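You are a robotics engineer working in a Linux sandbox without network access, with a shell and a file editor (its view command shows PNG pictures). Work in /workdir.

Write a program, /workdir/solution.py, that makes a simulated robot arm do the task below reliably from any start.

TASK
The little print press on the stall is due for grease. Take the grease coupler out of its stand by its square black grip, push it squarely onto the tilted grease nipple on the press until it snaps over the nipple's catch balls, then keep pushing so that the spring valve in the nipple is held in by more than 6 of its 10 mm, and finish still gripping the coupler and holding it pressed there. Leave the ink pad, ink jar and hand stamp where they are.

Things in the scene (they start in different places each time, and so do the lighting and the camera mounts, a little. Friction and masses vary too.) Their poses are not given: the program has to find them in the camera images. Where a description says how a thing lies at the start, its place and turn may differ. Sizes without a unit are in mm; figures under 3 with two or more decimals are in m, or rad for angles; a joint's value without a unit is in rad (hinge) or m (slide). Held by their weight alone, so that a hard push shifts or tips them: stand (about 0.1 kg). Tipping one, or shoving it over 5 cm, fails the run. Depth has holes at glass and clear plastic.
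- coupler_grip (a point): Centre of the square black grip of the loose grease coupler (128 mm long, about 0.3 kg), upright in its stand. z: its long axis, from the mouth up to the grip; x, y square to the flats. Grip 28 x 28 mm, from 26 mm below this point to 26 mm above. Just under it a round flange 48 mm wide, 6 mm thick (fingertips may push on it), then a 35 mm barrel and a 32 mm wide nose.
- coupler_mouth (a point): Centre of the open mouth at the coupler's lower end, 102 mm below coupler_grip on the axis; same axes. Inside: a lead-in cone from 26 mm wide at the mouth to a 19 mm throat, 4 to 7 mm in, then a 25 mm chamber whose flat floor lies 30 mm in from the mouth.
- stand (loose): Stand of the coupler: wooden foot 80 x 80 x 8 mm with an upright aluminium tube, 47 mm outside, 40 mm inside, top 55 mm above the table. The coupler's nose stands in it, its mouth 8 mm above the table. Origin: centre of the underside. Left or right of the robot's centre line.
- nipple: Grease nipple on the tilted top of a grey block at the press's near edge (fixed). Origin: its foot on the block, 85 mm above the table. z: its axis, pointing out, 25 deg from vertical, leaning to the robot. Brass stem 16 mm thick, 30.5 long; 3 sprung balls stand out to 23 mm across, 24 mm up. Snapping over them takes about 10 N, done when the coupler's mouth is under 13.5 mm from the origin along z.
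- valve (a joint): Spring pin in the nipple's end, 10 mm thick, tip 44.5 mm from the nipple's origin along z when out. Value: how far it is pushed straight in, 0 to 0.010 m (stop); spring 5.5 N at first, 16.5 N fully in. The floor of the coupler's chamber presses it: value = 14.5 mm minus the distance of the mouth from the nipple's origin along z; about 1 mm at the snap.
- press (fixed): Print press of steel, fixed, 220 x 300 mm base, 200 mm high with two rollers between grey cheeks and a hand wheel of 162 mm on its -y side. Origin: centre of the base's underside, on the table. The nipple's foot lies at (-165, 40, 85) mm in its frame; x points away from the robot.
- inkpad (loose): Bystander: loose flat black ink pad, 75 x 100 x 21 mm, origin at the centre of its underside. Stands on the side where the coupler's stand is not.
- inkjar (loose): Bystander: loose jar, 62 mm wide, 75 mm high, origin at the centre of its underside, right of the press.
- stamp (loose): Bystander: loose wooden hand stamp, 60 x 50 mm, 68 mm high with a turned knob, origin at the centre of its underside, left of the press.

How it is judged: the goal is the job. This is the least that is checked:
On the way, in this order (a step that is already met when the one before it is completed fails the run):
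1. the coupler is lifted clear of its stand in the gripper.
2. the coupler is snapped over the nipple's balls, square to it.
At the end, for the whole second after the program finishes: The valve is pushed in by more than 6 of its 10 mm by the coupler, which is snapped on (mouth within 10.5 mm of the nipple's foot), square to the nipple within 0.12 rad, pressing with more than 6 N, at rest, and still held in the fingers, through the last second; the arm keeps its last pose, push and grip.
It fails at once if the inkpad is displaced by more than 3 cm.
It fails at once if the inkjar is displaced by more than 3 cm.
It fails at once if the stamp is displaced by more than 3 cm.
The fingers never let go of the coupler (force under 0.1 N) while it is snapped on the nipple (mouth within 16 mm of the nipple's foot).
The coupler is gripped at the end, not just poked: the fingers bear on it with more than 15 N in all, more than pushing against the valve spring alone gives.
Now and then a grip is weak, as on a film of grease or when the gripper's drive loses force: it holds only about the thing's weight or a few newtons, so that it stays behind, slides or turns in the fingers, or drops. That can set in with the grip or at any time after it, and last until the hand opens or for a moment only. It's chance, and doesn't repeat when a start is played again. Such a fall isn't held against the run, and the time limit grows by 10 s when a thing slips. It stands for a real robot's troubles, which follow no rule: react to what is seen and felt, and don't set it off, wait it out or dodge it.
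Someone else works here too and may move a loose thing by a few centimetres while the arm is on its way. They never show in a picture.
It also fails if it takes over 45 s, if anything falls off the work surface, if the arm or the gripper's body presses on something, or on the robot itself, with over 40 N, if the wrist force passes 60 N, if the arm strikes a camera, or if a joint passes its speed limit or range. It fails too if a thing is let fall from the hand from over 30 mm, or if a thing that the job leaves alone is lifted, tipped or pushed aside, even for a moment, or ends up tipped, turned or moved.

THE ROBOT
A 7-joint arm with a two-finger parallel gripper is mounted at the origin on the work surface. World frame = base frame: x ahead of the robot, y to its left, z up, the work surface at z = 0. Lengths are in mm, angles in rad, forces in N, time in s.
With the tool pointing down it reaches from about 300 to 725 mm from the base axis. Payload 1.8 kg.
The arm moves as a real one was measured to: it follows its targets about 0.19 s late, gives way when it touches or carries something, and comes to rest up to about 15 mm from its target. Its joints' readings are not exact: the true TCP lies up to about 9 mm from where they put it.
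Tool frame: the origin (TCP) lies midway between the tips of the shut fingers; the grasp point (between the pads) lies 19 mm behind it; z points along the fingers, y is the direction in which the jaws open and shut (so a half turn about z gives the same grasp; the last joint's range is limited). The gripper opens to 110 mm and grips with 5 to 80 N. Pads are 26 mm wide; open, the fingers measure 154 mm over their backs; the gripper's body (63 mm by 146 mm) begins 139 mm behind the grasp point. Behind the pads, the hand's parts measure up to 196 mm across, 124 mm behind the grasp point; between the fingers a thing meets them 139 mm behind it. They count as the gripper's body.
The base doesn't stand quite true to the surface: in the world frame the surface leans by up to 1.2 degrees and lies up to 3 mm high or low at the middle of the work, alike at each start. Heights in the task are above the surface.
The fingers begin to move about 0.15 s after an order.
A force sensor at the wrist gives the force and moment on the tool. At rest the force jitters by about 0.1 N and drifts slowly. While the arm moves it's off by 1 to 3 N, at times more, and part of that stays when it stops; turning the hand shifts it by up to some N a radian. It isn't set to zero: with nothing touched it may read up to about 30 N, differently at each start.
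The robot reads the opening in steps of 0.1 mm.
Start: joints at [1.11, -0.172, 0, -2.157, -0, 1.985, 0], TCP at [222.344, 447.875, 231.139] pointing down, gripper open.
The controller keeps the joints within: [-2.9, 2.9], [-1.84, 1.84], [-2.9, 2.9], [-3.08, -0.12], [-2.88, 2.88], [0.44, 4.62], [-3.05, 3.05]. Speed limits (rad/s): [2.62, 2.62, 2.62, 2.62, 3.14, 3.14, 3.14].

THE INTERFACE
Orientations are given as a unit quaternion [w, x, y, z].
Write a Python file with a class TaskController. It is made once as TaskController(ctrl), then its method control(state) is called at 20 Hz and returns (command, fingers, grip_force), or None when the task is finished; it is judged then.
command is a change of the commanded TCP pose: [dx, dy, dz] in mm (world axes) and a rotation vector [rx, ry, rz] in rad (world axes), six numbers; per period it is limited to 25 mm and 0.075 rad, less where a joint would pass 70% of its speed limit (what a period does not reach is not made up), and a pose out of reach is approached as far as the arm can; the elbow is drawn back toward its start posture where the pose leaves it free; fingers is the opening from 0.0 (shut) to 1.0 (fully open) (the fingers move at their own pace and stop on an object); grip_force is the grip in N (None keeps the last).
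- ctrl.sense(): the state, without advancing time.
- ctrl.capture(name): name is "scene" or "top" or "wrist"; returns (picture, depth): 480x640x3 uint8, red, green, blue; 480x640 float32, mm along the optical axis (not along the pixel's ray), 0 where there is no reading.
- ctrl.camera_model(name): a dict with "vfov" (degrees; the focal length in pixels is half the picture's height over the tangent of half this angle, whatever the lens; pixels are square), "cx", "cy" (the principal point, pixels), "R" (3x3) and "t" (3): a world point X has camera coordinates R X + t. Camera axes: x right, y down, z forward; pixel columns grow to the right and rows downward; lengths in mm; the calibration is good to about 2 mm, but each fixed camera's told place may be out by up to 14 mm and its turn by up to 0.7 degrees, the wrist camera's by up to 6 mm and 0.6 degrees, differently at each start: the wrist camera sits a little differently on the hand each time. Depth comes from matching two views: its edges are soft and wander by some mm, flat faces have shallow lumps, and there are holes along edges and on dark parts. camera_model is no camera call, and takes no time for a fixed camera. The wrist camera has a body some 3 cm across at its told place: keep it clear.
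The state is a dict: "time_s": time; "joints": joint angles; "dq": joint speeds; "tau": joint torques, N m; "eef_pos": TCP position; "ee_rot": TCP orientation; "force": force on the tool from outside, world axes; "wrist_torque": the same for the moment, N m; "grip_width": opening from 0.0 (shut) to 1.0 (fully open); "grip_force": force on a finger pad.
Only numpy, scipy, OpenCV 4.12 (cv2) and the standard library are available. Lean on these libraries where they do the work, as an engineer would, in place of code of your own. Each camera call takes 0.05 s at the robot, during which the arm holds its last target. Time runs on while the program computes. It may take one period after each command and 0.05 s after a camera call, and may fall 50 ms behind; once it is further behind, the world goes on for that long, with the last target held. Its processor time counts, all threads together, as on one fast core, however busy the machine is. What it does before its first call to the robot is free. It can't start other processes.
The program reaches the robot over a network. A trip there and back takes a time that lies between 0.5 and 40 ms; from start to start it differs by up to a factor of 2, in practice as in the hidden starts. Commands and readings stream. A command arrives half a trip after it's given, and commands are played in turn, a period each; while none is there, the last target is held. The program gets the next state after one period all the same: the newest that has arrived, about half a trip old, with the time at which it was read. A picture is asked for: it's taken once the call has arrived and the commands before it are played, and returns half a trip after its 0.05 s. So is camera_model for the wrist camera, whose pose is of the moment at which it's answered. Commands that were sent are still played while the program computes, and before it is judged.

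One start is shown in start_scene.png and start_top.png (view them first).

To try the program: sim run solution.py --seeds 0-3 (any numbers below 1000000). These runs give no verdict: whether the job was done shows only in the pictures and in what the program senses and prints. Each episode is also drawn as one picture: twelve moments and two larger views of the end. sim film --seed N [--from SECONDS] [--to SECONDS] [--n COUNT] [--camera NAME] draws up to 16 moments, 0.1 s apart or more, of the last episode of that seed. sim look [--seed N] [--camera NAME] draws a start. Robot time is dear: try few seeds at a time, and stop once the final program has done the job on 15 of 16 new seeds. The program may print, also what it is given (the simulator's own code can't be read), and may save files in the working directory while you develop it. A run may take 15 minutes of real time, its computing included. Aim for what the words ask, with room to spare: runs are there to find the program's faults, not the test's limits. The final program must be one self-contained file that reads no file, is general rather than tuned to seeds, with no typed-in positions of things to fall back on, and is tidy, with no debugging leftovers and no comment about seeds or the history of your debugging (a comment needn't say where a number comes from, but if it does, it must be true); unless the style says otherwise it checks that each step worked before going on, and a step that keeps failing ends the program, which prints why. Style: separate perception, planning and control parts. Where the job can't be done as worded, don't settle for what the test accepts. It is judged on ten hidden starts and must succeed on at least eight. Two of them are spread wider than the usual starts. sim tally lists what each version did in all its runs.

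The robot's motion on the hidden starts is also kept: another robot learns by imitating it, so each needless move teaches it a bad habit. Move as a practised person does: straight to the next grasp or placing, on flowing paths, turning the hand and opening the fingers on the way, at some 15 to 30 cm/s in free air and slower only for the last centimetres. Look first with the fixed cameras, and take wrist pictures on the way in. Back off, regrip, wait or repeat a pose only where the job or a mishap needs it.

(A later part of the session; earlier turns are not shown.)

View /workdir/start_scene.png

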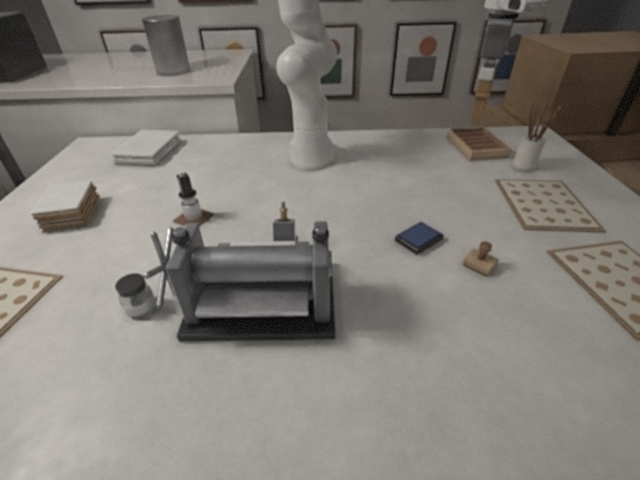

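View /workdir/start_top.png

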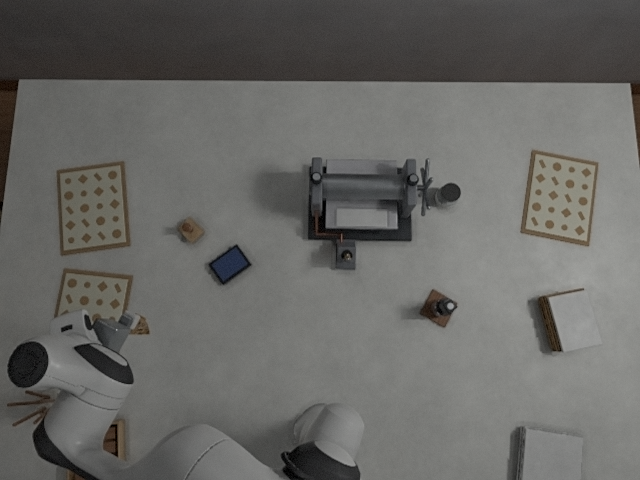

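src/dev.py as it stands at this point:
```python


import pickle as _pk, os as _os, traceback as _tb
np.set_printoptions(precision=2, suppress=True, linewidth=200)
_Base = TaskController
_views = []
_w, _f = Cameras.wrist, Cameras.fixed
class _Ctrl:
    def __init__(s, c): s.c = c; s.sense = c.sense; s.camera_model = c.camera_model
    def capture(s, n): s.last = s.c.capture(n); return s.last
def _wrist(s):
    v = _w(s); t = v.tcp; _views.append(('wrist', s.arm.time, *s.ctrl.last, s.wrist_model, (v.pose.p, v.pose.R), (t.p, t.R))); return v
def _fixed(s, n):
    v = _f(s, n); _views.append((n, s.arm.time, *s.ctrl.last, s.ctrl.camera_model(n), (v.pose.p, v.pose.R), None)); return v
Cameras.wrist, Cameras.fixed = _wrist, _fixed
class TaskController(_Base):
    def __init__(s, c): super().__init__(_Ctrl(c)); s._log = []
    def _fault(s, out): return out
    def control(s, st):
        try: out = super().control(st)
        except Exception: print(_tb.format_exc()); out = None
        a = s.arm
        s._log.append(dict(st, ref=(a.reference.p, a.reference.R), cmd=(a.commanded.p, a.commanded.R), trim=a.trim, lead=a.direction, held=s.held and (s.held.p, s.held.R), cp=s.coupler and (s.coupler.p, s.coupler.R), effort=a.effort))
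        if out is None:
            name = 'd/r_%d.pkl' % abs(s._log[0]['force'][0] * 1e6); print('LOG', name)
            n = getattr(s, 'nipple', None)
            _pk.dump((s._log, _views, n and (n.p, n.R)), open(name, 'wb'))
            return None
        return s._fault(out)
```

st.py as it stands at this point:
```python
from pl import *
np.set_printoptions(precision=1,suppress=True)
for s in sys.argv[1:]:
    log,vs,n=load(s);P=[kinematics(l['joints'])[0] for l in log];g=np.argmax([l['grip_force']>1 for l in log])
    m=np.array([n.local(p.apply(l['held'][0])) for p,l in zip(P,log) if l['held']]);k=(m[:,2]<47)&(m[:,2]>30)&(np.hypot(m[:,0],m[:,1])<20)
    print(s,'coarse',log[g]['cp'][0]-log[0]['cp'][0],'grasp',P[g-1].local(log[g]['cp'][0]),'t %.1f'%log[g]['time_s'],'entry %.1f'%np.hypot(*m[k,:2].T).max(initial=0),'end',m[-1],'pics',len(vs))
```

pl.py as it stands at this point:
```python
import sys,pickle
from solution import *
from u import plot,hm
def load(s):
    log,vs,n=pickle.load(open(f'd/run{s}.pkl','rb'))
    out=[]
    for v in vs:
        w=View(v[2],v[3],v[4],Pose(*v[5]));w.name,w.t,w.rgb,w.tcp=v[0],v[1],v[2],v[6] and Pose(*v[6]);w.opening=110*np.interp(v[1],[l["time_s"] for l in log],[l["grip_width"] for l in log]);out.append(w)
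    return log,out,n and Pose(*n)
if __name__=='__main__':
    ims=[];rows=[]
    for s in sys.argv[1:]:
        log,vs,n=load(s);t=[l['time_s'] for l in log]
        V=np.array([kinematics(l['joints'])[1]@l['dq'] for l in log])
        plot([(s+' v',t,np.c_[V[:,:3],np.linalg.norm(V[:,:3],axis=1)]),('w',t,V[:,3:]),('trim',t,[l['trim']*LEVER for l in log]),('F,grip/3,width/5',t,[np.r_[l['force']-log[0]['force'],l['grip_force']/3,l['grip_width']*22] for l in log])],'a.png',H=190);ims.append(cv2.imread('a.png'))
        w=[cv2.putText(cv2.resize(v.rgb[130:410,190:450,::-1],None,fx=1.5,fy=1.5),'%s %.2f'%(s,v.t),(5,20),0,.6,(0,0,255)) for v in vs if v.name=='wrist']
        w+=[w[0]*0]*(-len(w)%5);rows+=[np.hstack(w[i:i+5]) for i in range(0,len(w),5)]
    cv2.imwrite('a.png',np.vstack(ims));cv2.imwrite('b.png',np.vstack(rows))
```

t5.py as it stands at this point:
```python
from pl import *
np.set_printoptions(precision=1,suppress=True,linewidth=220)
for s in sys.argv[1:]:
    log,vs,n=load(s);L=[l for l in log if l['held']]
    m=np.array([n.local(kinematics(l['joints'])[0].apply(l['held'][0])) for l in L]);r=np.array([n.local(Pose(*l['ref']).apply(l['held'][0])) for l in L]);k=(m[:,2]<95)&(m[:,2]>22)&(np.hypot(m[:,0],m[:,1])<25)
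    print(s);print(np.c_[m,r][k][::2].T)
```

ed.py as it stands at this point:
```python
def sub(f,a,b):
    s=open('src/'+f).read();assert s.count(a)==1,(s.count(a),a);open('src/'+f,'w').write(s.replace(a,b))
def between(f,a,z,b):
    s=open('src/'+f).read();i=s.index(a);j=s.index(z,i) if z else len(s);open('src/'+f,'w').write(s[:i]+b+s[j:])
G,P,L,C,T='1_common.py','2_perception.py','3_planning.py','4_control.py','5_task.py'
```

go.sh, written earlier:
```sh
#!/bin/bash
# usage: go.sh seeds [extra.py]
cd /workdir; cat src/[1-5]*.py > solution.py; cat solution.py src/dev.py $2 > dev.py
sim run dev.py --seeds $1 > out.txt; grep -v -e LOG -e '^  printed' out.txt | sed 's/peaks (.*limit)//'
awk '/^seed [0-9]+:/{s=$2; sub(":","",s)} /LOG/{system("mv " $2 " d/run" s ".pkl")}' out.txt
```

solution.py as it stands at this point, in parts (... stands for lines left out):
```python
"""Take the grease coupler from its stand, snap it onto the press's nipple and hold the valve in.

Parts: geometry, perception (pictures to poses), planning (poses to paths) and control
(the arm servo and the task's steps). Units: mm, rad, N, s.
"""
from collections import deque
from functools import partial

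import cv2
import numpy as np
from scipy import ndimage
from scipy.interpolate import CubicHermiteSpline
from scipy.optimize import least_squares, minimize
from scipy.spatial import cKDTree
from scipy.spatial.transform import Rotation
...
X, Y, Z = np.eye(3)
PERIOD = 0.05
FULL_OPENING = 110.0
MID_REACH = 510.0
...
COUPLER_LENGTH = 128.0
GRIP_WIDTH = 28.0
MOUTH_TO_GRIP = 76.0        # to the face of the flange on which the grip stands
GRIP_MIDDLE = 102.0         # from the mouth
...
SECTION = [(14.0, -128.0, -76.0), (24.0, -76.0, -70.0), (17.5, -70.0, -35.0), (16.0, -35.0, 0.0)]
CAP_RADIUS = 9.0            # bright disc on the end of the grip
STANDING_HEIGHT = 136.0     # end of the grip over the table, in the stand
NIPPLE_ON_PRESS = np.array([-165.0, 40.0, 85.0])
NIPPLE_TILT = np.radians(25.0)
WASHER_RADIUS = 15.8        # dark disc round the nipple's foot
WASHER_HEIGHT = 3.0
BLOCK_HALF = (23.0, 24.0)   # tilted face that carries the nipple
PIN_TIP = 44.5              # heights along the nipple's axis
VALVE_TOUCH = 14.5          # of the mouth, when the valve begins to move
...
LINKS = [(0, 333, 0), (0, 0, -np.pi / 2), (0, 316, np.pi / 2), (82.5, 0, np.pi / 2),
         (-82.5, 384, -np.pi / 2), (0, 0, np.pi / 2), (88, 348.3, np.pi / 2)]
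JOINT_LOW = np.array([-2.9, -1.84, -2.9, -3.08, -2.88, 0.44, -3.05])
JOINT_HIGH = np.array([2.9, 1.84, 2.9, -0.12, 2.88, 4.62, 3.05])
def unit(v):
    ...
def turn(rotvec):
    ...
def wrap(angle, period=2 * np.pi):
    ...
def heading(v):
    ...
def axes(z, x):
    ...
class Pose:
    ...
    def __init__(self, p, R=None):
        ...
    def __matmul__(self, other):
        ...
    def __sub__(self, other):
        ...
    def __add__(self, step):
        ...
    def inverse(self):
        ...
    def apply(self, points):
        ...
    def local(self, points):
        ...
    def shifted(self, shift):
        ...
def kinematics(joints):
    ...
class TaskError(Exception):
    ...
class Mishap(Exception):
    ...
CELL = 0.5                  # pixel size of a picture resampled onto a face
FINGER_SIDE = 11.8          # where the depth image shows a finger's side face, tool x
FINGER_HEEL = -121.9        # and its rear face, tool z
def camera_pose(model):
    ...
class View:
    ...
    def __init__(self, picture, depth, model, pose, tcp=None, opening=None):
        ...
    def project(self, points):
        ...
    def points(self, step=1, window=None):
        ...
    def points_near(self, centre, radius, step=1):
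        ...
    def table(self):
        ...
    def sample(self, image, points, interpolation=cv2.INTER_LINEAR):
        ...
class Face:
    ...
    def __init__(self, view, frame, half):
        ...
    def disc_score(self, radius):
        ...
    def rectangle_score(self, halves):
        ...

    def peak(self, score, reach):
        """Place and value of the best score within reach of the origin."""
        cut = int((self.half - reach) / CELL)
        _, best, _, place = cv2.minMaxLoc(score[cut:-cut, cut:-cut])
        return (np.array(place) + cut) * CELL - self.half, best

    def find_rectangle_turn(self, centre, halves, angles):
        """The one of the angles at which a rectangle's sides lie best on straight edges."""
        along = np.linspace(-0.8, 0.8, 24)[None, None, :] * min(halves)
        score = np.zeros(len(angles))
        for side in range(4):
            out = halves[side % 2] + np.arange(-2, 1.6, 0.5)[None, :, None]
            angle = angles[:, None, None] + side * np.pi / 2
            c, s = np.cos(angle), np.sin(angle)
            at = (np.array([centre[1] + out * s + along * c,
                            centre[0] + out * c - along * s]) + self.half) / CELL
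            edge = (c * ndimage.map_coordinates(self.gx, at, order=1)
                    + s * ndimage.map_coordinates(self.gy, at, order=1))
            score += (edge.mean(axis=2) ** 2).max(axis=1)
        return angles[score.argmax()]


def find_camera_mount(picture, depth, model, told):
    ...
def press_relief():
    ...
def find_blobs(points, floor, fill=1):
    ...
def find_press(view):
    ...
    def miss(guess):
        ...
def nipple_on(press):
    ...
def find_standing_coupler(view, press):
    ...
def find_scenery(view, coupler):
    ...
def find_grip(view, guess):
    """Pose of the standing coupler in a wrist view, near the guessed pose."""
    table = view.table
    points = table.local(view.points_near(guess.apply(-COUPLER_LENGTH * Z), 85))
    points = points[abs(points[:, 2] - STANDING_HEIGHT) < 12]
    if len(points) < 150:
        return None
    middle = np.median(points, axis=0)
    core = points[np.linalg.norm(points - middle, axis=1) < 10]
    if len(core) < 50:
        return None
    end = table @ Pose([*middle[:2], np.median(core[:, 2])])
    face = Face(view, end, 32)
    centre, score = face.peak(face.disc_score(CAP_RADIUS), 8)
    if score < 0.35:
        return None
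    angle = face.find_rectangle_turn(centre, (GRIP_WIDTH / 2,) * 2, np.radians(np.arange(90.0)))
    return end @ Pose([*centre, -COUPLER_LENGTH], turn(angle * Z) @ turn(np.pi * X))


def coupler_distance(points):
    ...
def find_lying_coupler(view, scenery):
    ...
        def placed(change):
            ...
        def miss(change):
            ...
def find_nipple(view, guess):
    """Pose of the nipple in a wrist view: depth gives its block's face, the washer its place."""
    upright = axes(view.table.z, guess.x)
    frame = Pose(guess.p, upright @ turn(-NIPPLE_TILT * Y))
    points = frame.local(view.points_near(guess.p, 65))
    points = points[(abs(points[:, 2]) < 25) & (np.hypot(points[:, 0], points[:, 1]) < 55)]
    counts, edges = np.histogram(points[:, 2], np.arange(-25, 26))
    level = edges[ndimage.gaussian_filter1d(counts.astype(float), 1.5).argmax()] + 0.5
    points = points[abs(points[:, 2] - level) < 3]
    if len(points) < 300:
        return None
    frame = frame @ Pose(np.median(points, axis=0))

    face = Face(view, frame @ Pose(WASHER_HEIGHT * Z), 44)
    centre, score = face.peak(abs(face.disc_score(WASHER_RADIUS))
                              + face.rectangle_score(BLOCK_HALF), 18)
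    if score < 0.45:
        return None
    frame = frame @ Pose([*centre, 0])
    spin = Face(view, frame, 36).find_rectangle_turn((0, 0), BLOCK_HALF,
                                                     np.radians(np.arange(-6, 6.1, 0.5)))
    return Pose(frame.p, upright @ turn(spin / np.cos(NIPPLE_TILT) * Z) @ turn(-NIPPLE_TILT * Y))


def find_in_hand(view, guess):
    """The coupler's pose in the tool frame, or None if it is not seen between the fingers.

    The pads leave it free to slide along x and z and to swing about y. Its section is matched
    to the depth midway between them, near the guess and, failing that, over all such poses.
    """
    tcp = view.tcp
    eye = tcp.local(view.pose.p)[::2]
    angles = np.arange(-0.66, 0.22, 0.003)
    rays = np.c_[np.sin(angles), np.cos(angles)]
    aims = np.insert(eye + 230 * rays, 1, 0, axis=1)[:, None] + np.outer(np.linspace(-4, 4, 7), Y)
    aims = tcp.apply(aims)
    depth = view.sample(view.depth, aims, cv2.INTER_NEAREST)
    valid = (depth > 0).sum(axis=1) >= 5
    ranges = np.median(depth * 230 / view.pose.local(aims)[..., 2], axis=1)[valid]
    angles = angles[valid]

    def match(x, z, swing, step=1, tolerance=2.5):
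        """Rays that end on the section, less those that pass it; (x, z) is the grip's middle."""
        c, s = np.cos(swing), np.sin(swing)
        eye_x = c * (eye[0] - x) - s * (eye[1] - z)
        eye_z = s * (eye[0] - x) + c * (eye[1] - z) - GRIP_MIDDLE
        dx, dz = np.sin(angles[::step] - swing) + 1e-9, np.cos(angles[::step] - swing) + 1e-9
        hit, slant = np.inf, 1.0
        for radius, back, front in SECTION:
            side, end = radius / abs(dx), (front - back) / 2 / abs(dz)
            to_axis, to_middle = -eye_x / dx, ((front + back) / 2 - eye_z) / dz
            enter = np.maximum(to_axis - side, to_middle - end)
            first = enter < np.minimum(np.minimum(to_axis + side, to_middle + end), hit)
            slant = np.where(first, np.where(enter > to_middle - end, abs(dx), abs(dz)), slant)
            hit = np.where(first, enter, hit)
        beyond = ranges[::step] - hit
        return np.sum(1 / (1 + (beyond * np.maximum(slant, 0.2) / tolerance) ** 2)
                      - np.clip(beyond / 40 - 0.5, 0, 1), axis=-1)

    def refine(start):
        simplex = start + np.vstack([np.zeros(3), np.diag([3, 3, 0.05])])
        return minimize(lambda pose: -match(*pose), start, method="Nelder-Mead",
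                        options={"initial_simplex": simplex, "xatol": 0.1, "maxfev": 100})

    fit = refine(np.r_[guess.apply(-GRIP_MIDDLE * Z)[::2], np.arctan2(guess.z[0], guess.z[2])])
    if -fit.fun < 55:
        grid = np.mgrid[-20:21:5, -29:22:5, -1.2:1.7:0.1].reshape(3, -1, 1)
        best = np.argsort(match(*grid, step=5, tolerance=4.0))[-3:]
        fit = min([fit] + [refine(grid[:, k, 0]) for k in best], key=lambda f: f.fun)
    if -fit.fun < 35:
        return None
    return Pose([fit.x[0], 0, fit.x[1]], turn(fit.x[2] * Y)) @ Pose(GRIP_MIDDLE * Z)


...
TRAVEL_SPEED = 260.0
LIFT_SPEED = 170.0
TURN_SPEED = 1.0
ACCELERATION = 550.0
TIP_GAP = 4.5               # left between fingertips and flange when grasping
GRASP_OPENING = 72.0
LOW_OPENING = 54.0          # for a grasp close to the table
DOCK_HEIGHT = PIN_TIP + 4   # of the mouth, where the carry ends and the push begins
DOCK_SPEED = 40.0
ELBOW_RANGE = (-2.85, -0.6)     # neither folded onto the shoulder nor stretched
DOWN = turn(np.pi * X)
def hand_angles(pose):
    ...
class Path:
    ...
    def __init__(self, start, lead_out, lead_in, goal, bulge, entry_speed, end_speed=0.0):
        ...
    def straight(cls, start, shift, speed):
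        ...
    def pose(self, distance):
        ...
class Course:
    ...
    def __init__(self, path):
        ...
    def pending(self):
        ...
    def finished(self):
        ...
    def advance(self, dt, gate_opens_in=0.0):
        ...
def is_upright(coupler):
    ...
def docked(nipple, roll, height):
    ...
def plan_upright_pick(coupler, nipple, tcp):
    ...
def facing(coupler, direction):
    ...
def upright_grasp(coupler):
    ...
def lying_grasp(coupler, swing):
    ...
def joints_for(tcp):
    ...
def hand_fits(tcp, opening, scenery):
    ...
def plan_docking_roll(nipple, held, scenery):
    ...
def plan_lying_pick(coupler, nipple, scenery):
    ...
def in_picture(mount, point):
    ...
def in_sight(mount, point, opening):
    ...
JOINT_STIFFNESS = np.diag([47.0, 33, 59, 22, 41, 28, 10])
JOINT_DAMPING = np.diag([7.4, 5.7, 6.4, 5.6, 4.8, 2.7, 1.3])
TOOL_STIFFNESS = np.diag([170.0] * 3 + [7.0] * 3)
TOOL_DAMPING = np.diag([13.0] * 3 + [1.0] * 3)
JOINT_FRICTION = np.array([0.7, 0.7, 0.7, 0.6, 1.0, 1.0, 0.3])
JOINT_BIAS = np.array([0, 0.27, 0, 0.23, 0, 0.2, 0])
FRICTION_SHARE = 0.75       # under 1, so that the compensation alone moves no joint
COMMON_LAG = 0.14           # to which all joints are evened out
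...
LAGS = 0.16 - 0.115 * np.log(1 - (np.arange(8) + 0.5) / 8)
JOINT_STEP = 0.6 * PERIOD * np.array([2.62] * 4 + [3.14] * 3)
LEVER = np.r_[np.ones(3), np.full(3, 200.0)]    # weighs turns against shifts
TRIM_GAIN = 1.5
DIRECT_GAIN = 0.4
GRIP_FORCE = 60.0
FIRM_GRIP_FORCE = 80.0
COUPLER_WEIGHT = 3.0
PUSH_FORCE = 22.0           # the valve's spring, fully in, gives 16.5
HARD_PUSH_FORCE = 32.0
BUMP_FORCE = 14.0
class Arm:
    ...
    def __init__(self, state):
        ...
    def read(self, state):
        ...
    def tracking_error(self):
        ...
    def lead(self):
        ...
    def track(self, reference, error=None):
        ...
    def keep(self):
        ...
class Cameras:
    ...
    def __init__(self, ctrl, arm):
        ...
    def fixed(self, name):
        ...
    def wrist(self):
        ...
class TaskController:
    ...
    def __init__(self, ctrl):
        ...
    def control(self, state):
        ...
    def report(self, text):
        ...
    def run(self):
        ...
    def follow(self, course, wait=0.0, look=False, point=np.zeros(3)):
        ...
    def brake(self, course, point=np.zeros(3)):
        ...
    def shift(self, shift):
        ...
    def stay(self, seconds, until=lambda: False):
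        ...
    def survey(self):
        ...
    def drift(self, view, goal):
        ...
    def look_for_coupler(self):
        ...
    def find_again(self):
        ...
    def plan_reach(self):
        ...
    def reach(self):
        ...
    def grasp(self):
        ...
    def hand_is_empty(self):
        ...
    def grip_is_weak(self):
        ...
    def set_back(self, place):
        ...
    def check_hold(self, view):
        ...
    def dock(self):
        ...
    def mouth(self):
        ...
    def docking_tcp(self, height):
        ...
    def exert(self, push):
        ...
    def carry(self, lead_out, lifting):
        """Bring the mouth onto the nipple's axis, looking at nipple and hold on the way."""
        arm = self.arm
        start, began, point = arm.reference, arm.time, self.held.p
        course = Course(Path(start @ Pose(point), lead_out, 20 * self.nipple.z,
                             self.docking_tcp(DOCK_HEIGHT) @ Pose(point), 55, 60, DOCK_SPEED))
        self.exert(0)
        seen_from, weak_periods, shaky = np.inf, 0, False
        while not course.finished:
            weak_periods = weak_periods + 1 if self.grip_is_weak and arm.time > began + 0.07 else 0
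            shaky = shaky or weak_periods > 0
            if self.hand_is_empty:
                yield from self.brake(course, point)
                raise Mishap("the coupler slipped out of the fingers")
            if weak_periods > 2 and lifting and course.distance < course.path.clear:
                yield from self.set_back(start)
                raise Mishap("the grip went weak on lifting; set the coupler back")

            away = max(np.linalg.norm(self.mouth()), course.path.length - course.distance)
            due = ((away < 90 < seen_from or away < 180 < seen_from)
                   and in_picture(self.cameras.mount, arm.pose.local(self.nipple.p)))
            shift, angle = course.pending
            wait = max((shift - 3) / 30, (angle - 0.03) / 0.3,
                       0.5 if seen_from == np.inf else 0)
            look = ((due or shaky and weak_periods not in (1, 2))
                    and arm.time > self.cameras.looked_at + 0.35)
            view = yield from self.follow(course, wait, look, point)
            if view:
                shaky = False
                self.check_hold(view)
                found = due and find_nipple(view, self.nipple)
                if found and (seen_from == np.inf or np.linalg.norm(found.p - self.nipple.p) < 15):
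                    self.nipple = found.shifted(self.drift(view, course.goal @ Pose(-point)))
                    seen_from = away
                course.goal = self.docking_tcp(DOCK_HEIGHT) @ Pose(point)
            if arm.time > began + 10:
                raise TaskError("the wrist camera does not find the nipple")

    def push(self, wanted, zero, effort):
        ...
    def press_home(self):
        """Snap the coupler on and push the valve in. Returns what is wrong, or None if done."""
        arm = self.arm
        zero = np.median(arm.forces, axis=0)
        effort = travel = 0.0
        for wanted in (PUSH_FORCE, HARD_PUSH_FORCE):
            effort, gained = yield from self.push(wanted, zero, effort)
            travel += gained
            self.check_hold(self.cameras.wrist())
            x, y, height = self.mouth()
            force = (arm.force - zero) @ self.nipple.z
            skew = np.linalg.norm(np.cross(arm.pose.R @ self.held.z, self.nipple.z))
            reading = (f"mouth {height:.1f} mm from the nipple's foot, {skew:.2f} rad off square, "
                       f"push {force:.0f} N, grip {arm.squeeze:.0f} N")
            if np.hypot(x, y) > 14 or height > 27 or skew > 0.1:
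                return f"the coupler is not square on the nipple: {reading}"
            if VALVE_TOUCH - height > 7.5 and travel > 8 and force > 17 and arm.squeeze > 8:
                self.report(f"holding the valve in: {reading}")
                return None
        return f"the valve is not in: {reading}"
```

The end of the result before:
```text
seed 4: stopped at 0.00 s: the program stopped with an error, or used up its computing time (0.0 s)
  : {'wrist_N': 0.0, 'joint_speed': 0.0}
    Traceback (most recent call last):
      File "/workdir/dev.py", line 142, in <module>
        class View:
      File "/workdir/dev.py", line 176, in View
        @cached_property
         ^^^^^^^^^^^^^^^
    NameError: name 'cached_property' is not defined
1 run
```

```bash
cd /workdir; sed -i 's/import partial/import cached_property, partial/' src/1*; sed -i 's/^sim run/python3 -c "import dev" || exit; sim run/' go.sh; ./go.sh 4 src/fold.py
```

```text
seed 4: ran (8.8 s, 0.07 s of it while the program computed)
  : {'wrist_N': 1.05, 'joint_speed': 0.29}
    [476.77  -0.61  89.38] [ 0.49 -0.77 -0.59 -2.89 -0.73  2.55 -1.07] [-0.9  -5.91  7.99 21.17  0.73  3.38  0.05]
    [473.19  -0.08  92.35] [ 0.47 -0.8  -0.58 -2.91 -0.73  2.55 -1.07] [-0.68 -4.68  7.62 21.28  0.73  2.59 -0.02]
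    [462.85   1.39  91.08] [ 0.46 -0.84 -0.57 -2.94 -0.73  2.53 -1.07] [-0.75 -3.71  7.66 21.39  0.44  2.66 -0.11]
    [438.26   1.37  90.28] [ 0.42 -0.96 -0.54 -3.   -0.73  2.46 -1.08] [-0.74 -1.28  7.3  21.63 -0.16  2.67 -0.34]
    [430.07  -0.02  90.26] [ 0.42 -1.01 -0.54 -3.02 -0.74  2.43 -1.08] [-0.64 -0.32  6.94 21.56 -0.22  2.63 -0.16]
    [421.35  -6.57  89.91] [ 0.42 -1.06 -0.56 -3.04 -0.77  2.39 -1.07] [ 1.24  0.64  5.78 21.51 -0.26  2.59  0.4 ]
    [412.23  -5.18  89.16] [ 0.48 -1.15 -0.62 -3.05 -0.85  2.3  -1.01] [ 0.97  2.57  7.07 20.81 -0.3   2.59  0.37]
    [395.12  -6.98  87.61] [ 0.72 -1.43 -0.81 -3.05 -1.1   1.97 -0.84] [ 1.02  7.2  10.32 17.6  -0.55  2.46  0.35]
    [390.74  -0.13  91.72] [ 0.87 -1.64 -0.88 -3.05 -1.21  1.75 -0.77] [ 1.    9.62 11.29 14.28 -0.82  2.19  0.36]
    [387.7   12.05  97.1 ] [ 0.95 -1.79 -0.91 -3.05 -1.24  1.62 -0.74] [-0.25 12.09 12.33 11.95 -0.63  2.29  0.34]
    stall [387.7   12.05  97.1 ] [ 0.95 -1.79 -0.91 -3.05 -1.24  1.62 -0.74] [-0.25 12.09 12.33 11.95 -0.63  2.29  0.34]
seed 4 drawn, picture: /workdir/pics/film_31_4.png
1 run
```

```bash
cd /workdir; cat >> st.py <<'E'
    t=np.array([l['time_s'] for l in log]);o=[]
    for v in vs:
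        l=log[np.searchsorted(t,v.t)-1]
        if v.name=='wrist' and l['grip_force']>1 and l['held']:
            h=Pose(*l['held']);f=find_in_hand(v,h);o.append(h.local(f.p)[0] if f else np.nan)
    G=np.array([l['grip_force'] for l in log]);print('     hand',np.array(o),'mingrip %.0f'%G[g+3:].min(),'F',(log[-1]['force']-log[-45]['force'])@n.R,'n',n.p,np.degrees(heading(n.x)).round(),'j7',max(abs(l['joints'][6]) for l in log).round(2))
E
./go.sh 30-41 | grep -v drawn; python3 st.py $(seq 30 41)
```

```text
seed 30: ran (9.23 s, 0.07 s of it while the program computed)
  : {'wrist_N': 28.08, 'joint_speed': 0.31}
    7.9 s: holding the valve in: mouth 5.0 mm from the nipple's foot, 0.00 rad off square, push 29 N, grip 60 N
seed 31: ran (10.78 s, 0.07 s of it while the program computed)
  : {'wrist_N': 21.96, 'joint_speed': 0.25}
    9.5 s: holding the valve in: mouth 4.4 mm from the nipple's foot, 0.00 rad off square, push 24 N, grip 60 N
seed 32: ran (10.21 s, 0.07 s of it while the program computed)
  : {'wrist_N': 24.63, 'joint_speed': 0.33}
    8.9 s: holding the valve in: mouth 5.3 mm from the nipple's foot, 0.00 rad off square, push 27 N, grip 60 N
seed 33: ran (11.27 s, 0.07 s of it while the program computed)
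  : {'wrist_N': 24.66, 'joint_speed': 0.26}
    10.0 s: holding the valve in: mouth 4.6 mm from the nipple's foot, 0.01 rad off square, push 27 N, grip 60 N
seed 34: ran (9.07 s, 0.07 s of it while the program computed)
  : {'wrist_N': 22.68, 'joint_speed': 0.38}
    7.8 s: holding the valve in: mouth 5.0 mm from the nipple's foot, 0.00 rad off square, push 25 N, grip 60 N
seed 35: ran (8.97 s, 0.07 s of it while the program computed)
  : {'wrist_N': 27.74, 'joint_speed': 0.24}
    7.7 s: holding the valve in: mouth 4.0 mm from the nipple's foot, 0.01 rad off square, push 29 N, grip 60 N
seed 36: ran (10.83 s, 0.12 s of it while the program computed)
  : {'wrist_N': 24.58, 'joint_speed': 0.39}
    9.5 s: holding the valve in: mouth 6.3 mm from the nipple's foot, 0.00 rad off square, push 26 N, grip 60 N
seed 37: ran (11.14 s, 0.08 s of it while the program computed)
  : {'wrist_N': 23.76, 'joint_speed': 0.25}
    9.8 s: holding the valve in: mouth 4.3 mm from the nipple's foot, 0.00 rad off square, push 25 N, grip 60 N
seed 38: ran (9.39 s)
  : {'wrist_N': 25.43, 'joint_speed': 0.21}
    8.1 s: holding the valve in: mouth 5.8 mm from the nipple's foot, 0.01 rad off square, push 26 N, grip 60 N
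seed 39: ran (9.47 s)
  : {'wrist_N': 25.62, 'joint_speed': 0.25}
    8.2 s: holding the valve in: mouth 3.8 mm from the nipple's foot, 0.00 rad off square, push 28 N, grip 60 N
seed 40: ran (9.52 s, 0.08 s of it while the program computed)
  : {'wrist_N': 23.98, 'joint_speed': 0.34}
    8.2 s: holding the valve in: mouth 5.2 mm from the nipple's foot, 0.01 rad off square, push 26 N, grip 60 N
seed 41: ran (8.43 s, 0.07 s of it while the program computed)
  : {'wrist_N': 24.72, 'joint_speed': 0.45}
    7.1 s: holding the valve in: mouth 5.2 mm from the nipple's foot, 0.00 rad off square, push 26 N, grip 60 N
12 run
30 coarse [21.5  6.7  4.5] grasp [-0.6 -1.3 79.4] t 3.3 entry 4.2 end [-1.1  1.9  5. ] pics 6
     hand [-1.8 -1.4 -1.7] mingrip 60 F [-5.7  1.1 28.9] n [506.9 -36.7  91.3] 5.0 j7 1.48
31 coarse [-16.6 -14.4   6.1] grasp [ 1.7  0.2 79.5] t 4.8 entry 4.0 end [-1.4  0.4  4.4] pics 6
     hand [1.8 1.4 2.8] mingrip 60 F [-4.4 -0.2 24.5] n [614.5  -8.4  90.7] -0.0 j7 1.58
32 coarse [  8.6 -22.9   2.4] grasp [-0.3 -1.9 79.3] t 3.4 entry 5.2 end [-0.4  2.4  5.3] pics 6
     hand [-0.4 -1.  -0.8] mingrip 60 F [-5.   0.1 27.3] n [487.9  19.1  92.2] -6.0 j7 2.0
33 coarse [ 2.6 -5.7  3.9] grasp [ 1.8 -0.  79.9] t 5.0 entry 2.3 end [1.4 0.6 4.6] pics 6
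     hand [1.9 2.3 2.8] mingrip 60 F [-4.9  0.  27.4] n [493.5  18.2  91.3] -8.0 j7 1.37
34 coarse [12.3 14.9  5.5] grasp [-1.4 -1.1 79.3] t 3.3 entry 4.4 end [0.3 1.3 5. ] pics 6
     hand [-2.9 -1.8 -3.1] mingrip 60 F [-4.4  1.6 24.7] n [525.3 104.5  90.5] 7.0 j7 1.82
35 coarse [13.3  1.3  3.5] grasp [-0.4 -1.6 79.7] t 3.4 entry 2.2 end [-0.1  2.4  4. ] pics 6
     hand [-1.5 -2.  -1.8] mingrip 60 F [-6.   1.3 29. ] n [570.2 -72.6  90.2] 16.0 j7 1.0
36 coarse [  7.6 -12.4   3.1] grasp [ 1.2  2.1 79.8] t 4.9 entry 1.9 end [1.4 1.5 6.3] pics 6
     hand [0.5 0.6 1.8] mingrip 60 F [-4.5 -1.  26.1] n [469.1  17.4  89.5] -3.0 j7 2.14
37 coarse [ -4.2 -20.5   5.9] grasp [ 1.5  0.7 80. ] t 5.0 entry 1.5 end [0.2 0.9 4.3] pics 6
     hand [1.2 0.2 1.6] mingrip 60 F [-4.6  0.2 25. ] n [547.5  -1.9  90.8] 7.0 j7 1.84
38 coarse [ -0.7 -11.5   3. ] grasp [-0.6 -1.8 79.5] t 3.4 entry 1.5 end [0.3 1.2 5.8] pics 6
     hand [-2.5 -0.7 -2.9] mingrip 50 F [-4.4 -1.3 26.4] n [551.  -77.5  88.9] 5.0 j7 1.28
39 coarse [2.6 5.  7.9] grasp [-0.4 -1.3 79.2] t 3.4 entry 3.6 end [-1.3  1.2  3.8] pics 6
     hand [-2.  -1.8 -1.7] mingrip 60 F [-5.6 -0.3 27.9] n [520.9  30.7  92.5] -6.0 j7 1.95
40 coarse [28.6 17.1  3.9] grasp [-1.6 -1.4 79.5] t 3.6 entry 4.1 end [-1.   1.7  5.2] pics 6
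     hand [-2.1 -1.6 -0.7] mingrip 25 F [-4.5  0.  25.3] n [567.3  51.7  90.8] -15.0 j7 2.34
41 coarse [22.2 -1.9  1.5] grasp [-1.6 -1.2 80. ] t 3.2 entry 2.2 end [-0.6  1.9  5.2] pics 6
     hand [-2.6 -2.4 -1.7] mingrip 60 F [-3.2  0.3 25.6] n [543.8 138.9  89.9] 13.0 j7 1.82
```

```bash
cd /workdir; cat > t8.py <<'E'
from pl import *
np.set_printoptions(precision=1,suppress=True,linewidth=220)
rng=np.random.default_rng(0)
for s in [6,7,9]+list(range(30,42)):
    log,vs,n=load(s);c=Pose(*log[-1]['cp']);out=[]
    for k,v in enumerate(vs[1:5]):
        e=[]
        for a in np.arange(8)*np.pi/4:
            d=np.r_[np.cos(a),np.sin(a),0];dz=rng.uniform(-10,6)*Z
            if k<2: f=find_grip(v,c.shifted(60*d+dz));e.append(np.linalg.norm(f.p-c.p)+abs(wrap(heading(f.x)-heading(c.x),np.pi/2))*20 if f else np.nan)
            else: f=find_nipple(v,n.shifted((38 if k==2 else 8)*d+dz));e.append(np.linalg.norm(f.p-n.p) if f else np.nan)
        out.append('%d miss, max %.1f'%(np.isnan(e).sum(),np.nanmax(e)))
    p=find_press(vs[0]);print(s,out,'nip coarse',n.p-nipple_on(p).p,'%.1f'%np.degrees(heading(n.x)-heading(p.x)))
E
python3 t8.py; python3 t5.py 30 32 34; python3 pl.py 32 36
```

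View /workdir/a.png

```text
6 ['0 miss, max 4.0', '0 miss, max 0.3', '1 miss, max 2.8', '0 miss, max 0.4'] nip coarse [-1.7  2.6  6.6] 0.3
7 ['0 miss, max 4.2', '0 miss, max 0.4', '0 miss, max 2.7', '0 miss, max 0.5'] nip coarse [-3.5 -3.5  6. ] 0.1
9 ['0 miss, max 5.1', '0 miss, max 0.7', '0 miss, max 4.8', '0 miss, max 2.2'] nip coarse [-20.7 -10.6   5.2] -0.0
30 ['0 miss, max 4.1', '0 miss, max 2.4', '0 miss, max 4.5', '0 miss, max 1.5'] nip coarse [ 4.3 -5.7  6.1] 1.1
31 ['0 miss, max 6.3', '0 miss, max 2.7', '1 miss, max 6.2', '0 miss, max 1.0'] nip coarse [-21.9  -3.8   7.1] -0.1
32 ['0 miss, max 3.2', '0 miss, max 2.1', '0 miss, max 4.4', '0 miss, max 1.5'] nip coarse [ -5.  -27.1   6.5] -0.1
33 ['0 miss, max 8.7', '0 miss, max 2.1', '0 miss, max 4.5', '0 miss, max 0.8'] nip coarse [-6.6 -1.   6.2] 0.1
34 ['0 miss, max 8.0', '0 miss, max 1.4', '0 miss, max 2.4', '0 miss, max 0.5'] nip coarse [-1.9 10.1  6.3] 0.7
35 ['0 miss, max 5.3', '0 miss, max 2.0', '0 miss, max 4.2', '0 miss, max 1.3'] nip coarse [-3.  -8.4  6.6] -0.2
36 ['0 miss, max 6.1', '0 miss, max 1.8', '1 miss, max 4.6', '0 miss, max 0.9'] nip coarse [-2.7 -0.2  3.6] 0.1
37 ['0 miss, max 5.7', '0 miss, max 2.2', '2 miss, max 4.5', '0 miss, max 0.8'] nip coarse [-13.7  -8.9   6.7] -0.2
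38 ['0 miss, max 6.4', '0 miss, max 1.8', '0 miss, max 4.0', '0 miss, max 0.6'] nip coarse [-15.9 -16.7   4.8] -0.1
39 ['0 miss, max 3.8', '0 miss, max 1.7', '0 miss, max 2.3', '0 miss, max 0.7'] nip coarse [-3.9  3.9  7.9] 0.3
40 ['0 miss, max 6.8', '0 miss, max 2.5', '0 miss, max 6.0', '0 miss, max 1.1'] nip coarse [15.5 14.7  7.2] 0.4
41 ['0 miss, max 8.6', '0 miss, max 1.8', '0 miss, max 2.0', '0 miss, max 0.9'] nip coarse [  8.6 -10.3   4.4] 1.4
30
[[-6.  -2.3  1.  -0.2 -1.6 -0.4  1.5  2.   0.2 -2.3 -3.8 -4.  -3.3 -2.  -1.  -0.4]
 [24.2 12.8  3.   2.   1.4  0.3 -0.4 -0.2  0.1  0.3  0.9  1.2  1.   0.6  0.6  0.9]
 [90.5 87.8 76.1 69.  64.4 61.5 58.3 54.3 49.9 44.9 39.6 34.8 30.6 26.9 24.2 22.8]
 [ 1.1  1.1  0.8  0.4  0.2  0.   0.   0.   0.   0.  -0.   0.   0.   0.   0.   0. ]
 [ 0.9  0.4  0.1  0.   0.   0.  -0.  -0.  -0.  -0.  -0.  -0.  -0.  -0.  -0.  -0. ]
 [72.7 64.6 63.3 57.5 51.7 48.5 46.3 42.4 38.4 34.4 30.4 26.4 22.4 18.4 14.4 10.8]]
32
[[-14.9  -9.9  -4.7  -5.3  -5.1  -4.   -2.5  -0.6   0.6  -0.1  -2.5  -4.6  -5.   -4.1  -2.7  -1.8  -1.1  -0.6]
 [ 14.    5.9  -1.4  -1.5  -2.1  -2.4  -2.1  -1.6  -1.5  -1.1  -0.4   0.5   1.5   1.8   1.2   0.3   1.2   1.8]
 [ 91.4  86.3  73.7  67.1  63.   61.5  61.5  60.8  57.9  53.3  48.5  43.7  39.2  35.2  31.3  27.4  24.   22.4]
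 [ -1.7  -1.8  -1.   -0.3   0.1   0.1   0.1   0.    0.    0.    0.   -0.    0.    0.   -0.    0.    0.   -0. ]
 [ -1.5  -1.6  -1.1  -0.7  -0.4  -0.2  -0.    0.    0.    0.    0.    0.    0.    0.   -0.    0.    0.   -0. ]
 [ 71.3  63.2  63.2  63.4  62.2  56.5  50.9  48.5  45.9  41.9  37.9  34.1  30.1  26.1  22.1  18.1  14.1  10.4]]
34
[[-10.5  -5.7  -0.7  -1.   -3.9  -2.8  -0.2   0.7  -0.5  -2.9  -4.4  -3.3  -2.7  -2.4  -1.    0.8   1. ]
 [ 22.1  11.2   1.7   0.4  -0.1   0.2   1.4   2.3   2.2   1.1   0.2  -0.   -0.1  -0.    0.4   0.7   0.7]
 [ 90.   87.   77.5  70.8  66.   63.5  60.8  56.9  52.2  47.2  42.1  38.1  34.   29.9  26.3  23.4  22.1]
 [  1.1   1.4   0.9   0.5   0.2   0.1   0.   -0.    0.    0.   -0.   -0.   -0.   -0.   -0.   -0.   -0. ]
 [ -0.1  -1.   -0.6  -0.3  -0.1  -0.   -0.   -0.   -0.   -0.   -0.    0.    0.    0.   -0.    0.   -0. ]
 [ 73.7  65.4  65.4  61.6  55.7  50.4  48.5  45.   41.   37.   33.4  29.4  25.4  21.4  17.4  13.4  10.1]]
```

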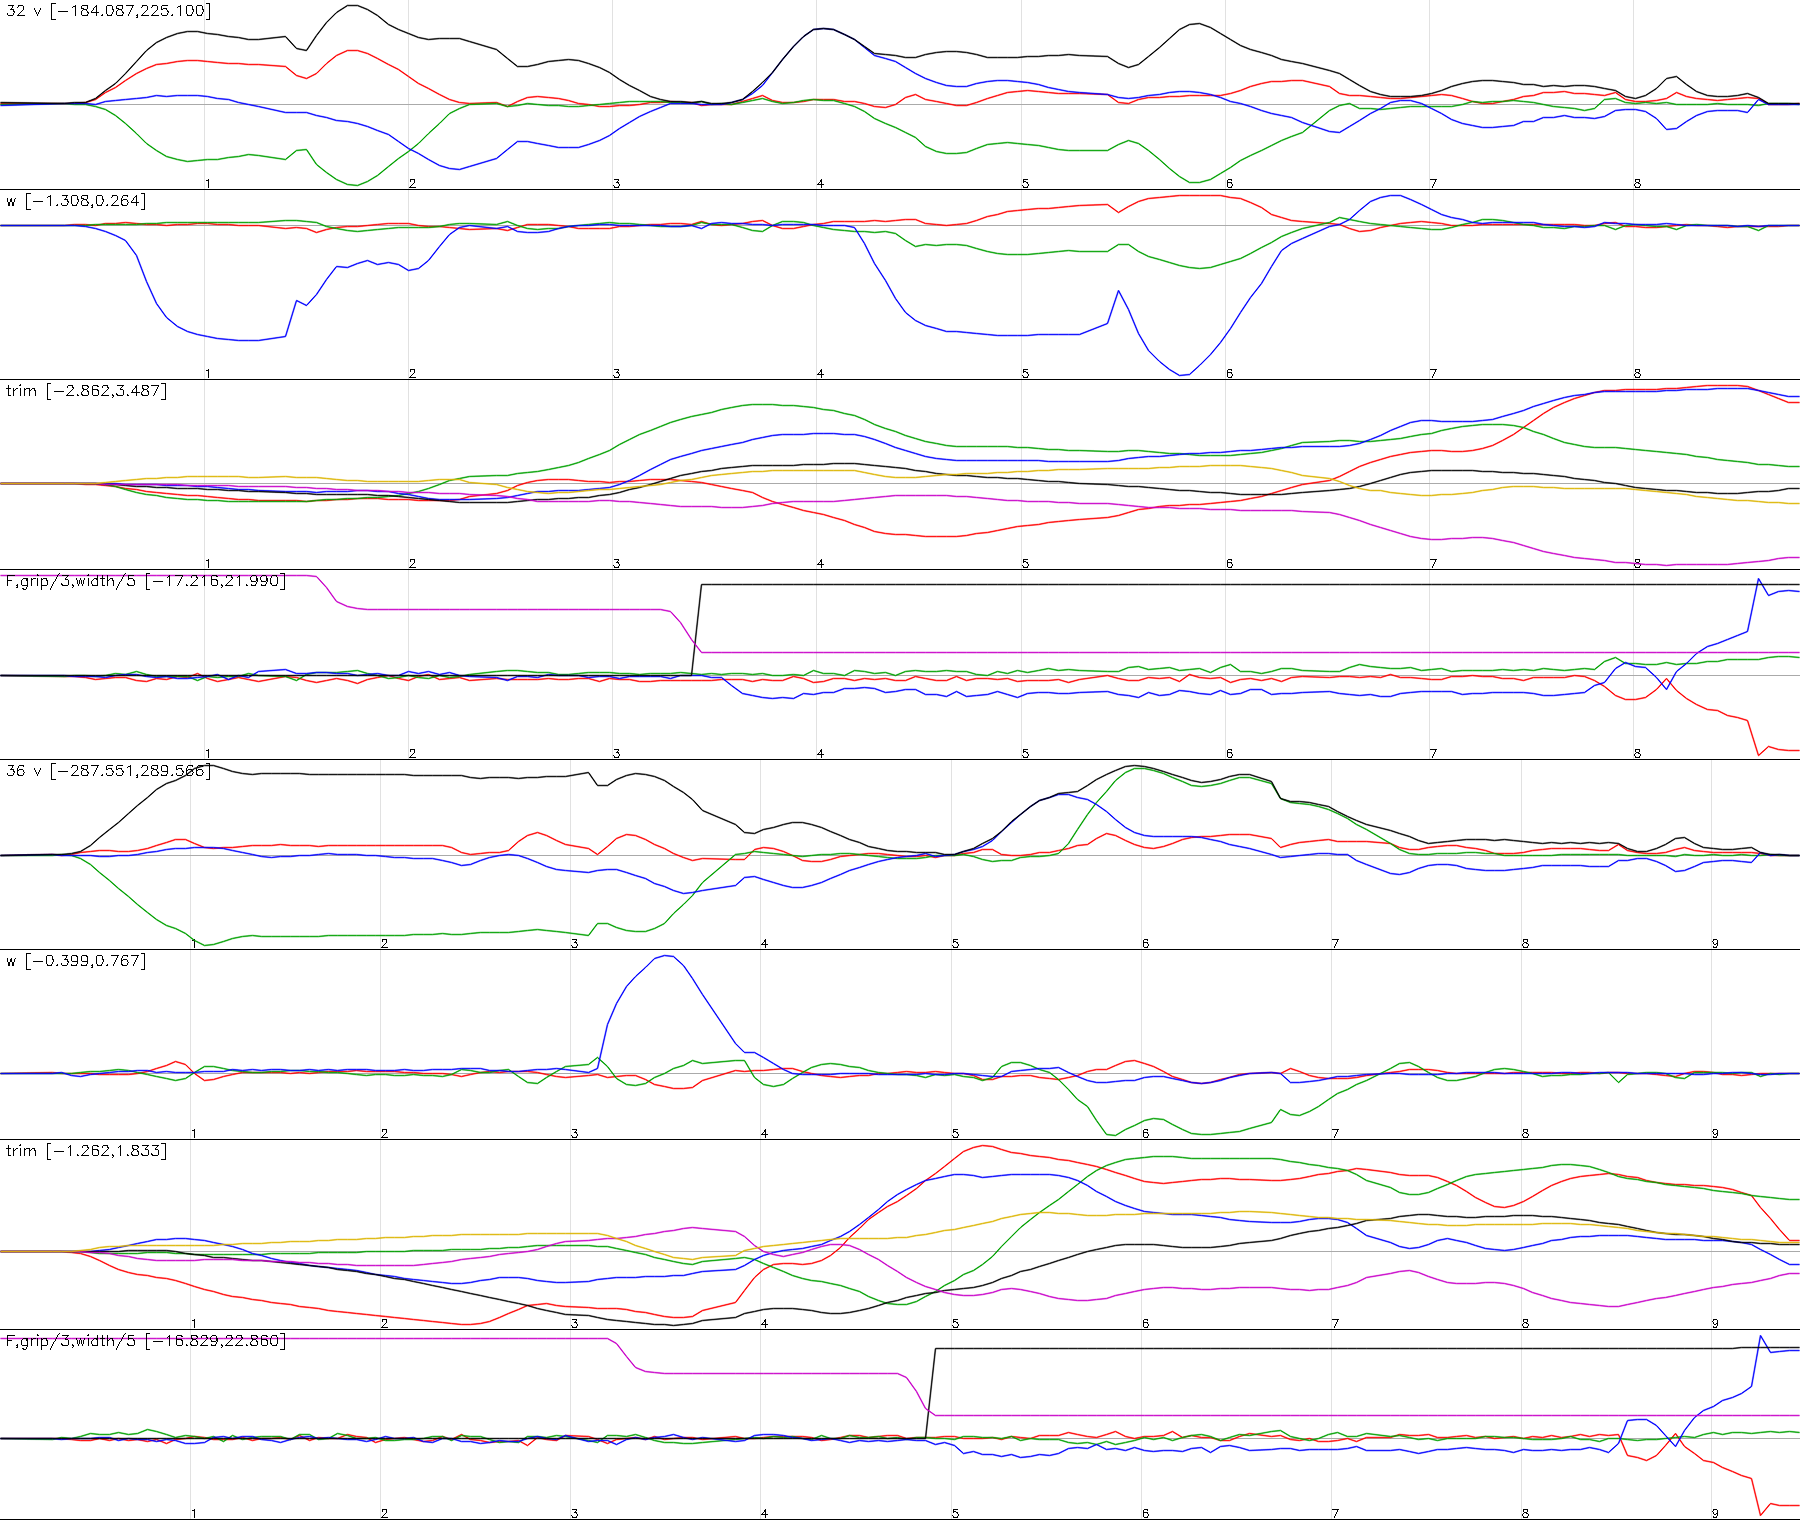

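```bash
cd /workdir; cat > t9.py <<'E'
from pl import *
for s in range(30,42):
    log,vs,n=load(s);g=nipple_on(find_press(vs[0]));print(s,[(round(float(np.degrees(heading(find_nipple(v,Pose(n.p,g.R)).x)-heading(g.x))),1),v.project(n.p).round()) for v in vs[3:5]])
E
python3 t9.py
```

```text
30 [(3.4, array([327.,  56.])), (0.0, array([314., 219.]))]
31 [(0.0, array([361.,  84.])), (0.0, array([326., 206.]))]
32 [(-6.6, array([363.,  27.])), (0.0, array([304., 229.]))]
33 [(-2.2, array([331.,  72.])), (0.0, array([315., 196.]))]
34 [(2.8, array([298.,  84.])), (0.0, array([307., 223.]))]
35 [(0.0, array([335.,  56.])), (0.0, array([314., 219.]))]
36 [(0.0, array([374.,  83.])), (0.0, array([319., 206.]))]
37 [(0.0, array([358., 101.])), (0.0, array([317., 207.]))]
38 [(0.0, array([350.,  58.])), (0.0, array([310., 228.]))]
39 [(0.0, array([285.,  70.])), (0.0, array([311., 218.]))]
40 [(0.0, array([219.,  87.])), (0.0, array([306., 231.]))]
41 [(0.0, array([256.,  59.])), (1.7, array([308., 217.]))]
```

```bash
cd /workdir; python3 - <<'E'
from ed import *
between(P,"    frame = frame @ Pose([*centre, 0])\n    spin","def find_in_hand","    return frame @ Pose([*centre, 0])\n\n\n")
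sub(P,"""    upright = axes(view.table.z, guess.x)
    frame = Pose(guess.p, upright @ turn(-NIPPLE_TILT * Y))""","""    frame = Pose(guess.p, axes(view.table.z, guess.x) @ turn(-NIPPLE_TILT * Y))""")
sub(P,"guess.p, 65)","guess.p, 72)");sub(P,"points[:, 1]) < 55)","points[:, 1]) < 64)")
between(P,"    def find_rectangle_turn","        score = np.zeros(len(angles))",'''    def find_square_turn(self, centre, half):
        """The angle at which a square's sides lie best on straight edges."""
        angles = np.radians(np.arange(0.5, 90))
        along = np.linspace(-0.8, 0.8, 24)[None, None, :] * half
        out = half + np.arange(-2, 1.6, 0.5)[None, :, None]
''')
sub(P,"            out = halves[side % 2] + np.arange(-2, 1.6, 0.5)[None, :, None]\n","")
sub(P,"find_rectangle_turn(centre, (GRIP_WIDTH / 2,) * 2, np.radians(np.arange(90.0)))","find_square_turn(centre, GRIP_WIDTH / 2)")
sub(T,"(shift - 3) / 30, (angle - 0.03)","(shift - 4.5) / 30, (angle - 0.04)")
sub(T,"height > 7.5","height > 6.5")
sub(T,"                                                                         ","") if 0 else 0
E
cat > src/f_weak.py <<'E'
def _fault(s, out):
    if s.held is not None and not hasattr(s,'_t'): s._t = s.arm.time + 0.35; print('INJECT weak until opened')
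    if hasattr(s,'_t') and out[1] > 0: s._t = 1e9
    return (out[0], out[1], 6.0) if s.arm.time > getattr(s,'_t',1e9) else out
TaskController._fault = _fault
_sv=_Base.survey
def _survey(s): _sv(s); s.coupler=s.coupler.shifted([-30,30,0]); print('INJECT moved')
_Base.survey=_survey
E
cat > src/f_stay.py <<'E'
def _fault(s, out):
    if s.held is not None and not hasattr(s,'_t'): s._t = s.arm.time + 0.25; print('INJECT let slip in the stand')
    return (out[0], .3, out[2]) if 0 < s.arm.time - getattr(s,'_t',1e9) < 0.4 else out
TaskController._fault = _fault
E
cat > src/f_slide.py <<'E'
def _fault(s, out):
    if s.held is not None and not hasattr(s,'_t'): s._t = s.arm.time + 1.3; print('INJECT brief slide')
    if s.arm.time > getattr(s,'_t',1e9): s._t=1e9; return out[0], .28, out[2]
    return out
TaskController._fault = _fault
E
cat > src/f_miss.py <<'E'
_ph=_Base.press_home
def _p(s):
    if not hasattr(s,'_m'): s._m=1; s.nipple=s.nipple@Pose([0,13,0]); print('INJECT aim error')
    return (yield from _ph(s))
_Base.press_home=_p
E
(./go.sh 50-51 src/f_weak.py; ./go.sh 52 src/f_stay.py; ./go.sh 53-54 src/f_slide.py; ./go.sh 55 src/f_miss.py; ./go.sh 20-21 src/drop.py) | grep -v ' run$'
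```

```text
seed 50: ran (12.37 s, 0.05 s of it while the program computed)
  : {'wrist_N': 25.46, 'joint_speed': 0.32}
    INJECT moved
    INJECT weak until opened
    11.1 s: the coupler has moved 6 mm in the hand
    11.1 s: holding the valve in: mouth 4.8 mm from the nipple's foot, 0.01 rad off square, push 27 N, grip 15 N
seed 51: ran (9.81 s, 0.07 s of it while the program computed)
  : {'wrist_N': 25.33, 'joint_speed': 0.31}
    INJECT moved
    INJECT weak until opened
    8.5 s: the coupler has moved 8 mm in the hand
    8.5 s: holding the valve in: mouth 4.7 mm from the nipple's foot, 0.00 rad off square, push 27 N, grip 13 N
seed 50 drawn, picture: /workdir/pics/film_45_50.png
seed 51 drawn, picture: /workdir/pics/film_45_51.png
seed 52: ran (15.0 s, 0.12 s of it while the program computed)
  : {'wrist_N': 23.17, 'joint_speed': 0.23}
    INJECT let slip in the stand
    5.6 s: the coupler has moved 61 mm in the hand
    6.1 s: the coupler slipped out of the fingers
    13.7 s: holding the valve in: mouth 4.9 mm from the nipple's foot, 0.01 rad off square, push 24 N, grip 60 N
seed 52 drawn, picture: /workdir/pics/film_46_52.png
seed 53: ran (18.16 s)
  : {'wrist_N': 23.15, 'joint_speed': 0.59}
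    INJECT brief slide
    5.0 s: the coupler slipped out of the fingers
    16.8 s: holding the valve in: mouth 4.5 mm from the nipple's foot, 0.00 rad off square, push 26 N, grip 80 N
seed 54: ran (9.57 s)
  : {'wrist_N': 24.19, 'joint_speed': 0.26}
    INJECT brief slide
    5.0 s: the coupler has moved 8 mm in the hand
    8.3 s: holding the valve in: mouth 4.8 mm from the nipple's foot, 0.00 rad off square, push 26 N, grip 60 N
seed 53 drawn, picture: /workdir/pics/film_48_53.png
seed 54 drawn, picture: /workdir/pics/film_48_54.png
seed 55: ran (11.91 s, 0.05 s of it while the program computed)
  : {'wrist_N': 23.36, 'joint_speed': 0.41}
    INJECT aim error
    7.5 s: the coupler is not square on the nipple: mouth 34.5 mm from the nipple's foot, 0.00 rad off square, push 22 N, grip 60 N
    10.6 s: holding the valve in: mouth 5.0 mm from the nipple's foot, 0.00 rad off square, push 26 N, grip 60 N
seed 55 drawn, picture: /workdir/pics/film_49_55.png
seed 20: ran (21.98 s, 0.05 s of it while the program computed)
  : {'wrist_N': 5.22, 'joint_speed': 0.6}
    INJECT drop at 5.260155869816792
    5.9 s: the coupler slipped out of the fingers
    20.7 s: stopped: the wrist camera does not find the nipple
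seed 21: ran (18.51 s, 0.17 s of it while the program computed)
  : {'wrist_N': 23.07, 'joint_speed': 0.54}
    INJECT drop at 5.141643228055275
    5.8 s: the coupler slipped out of the fingers
    17.2 s: holding the valve in: mouth 3.3 mm from the nipple's foot, 0.01 rad off square, push 26 N, grip 80 N
seed 20 drawn, picture: /workdir/pics/film_51_20.png
seed 21 drawn, picture: /workdir/pics/film_51_21.png
```

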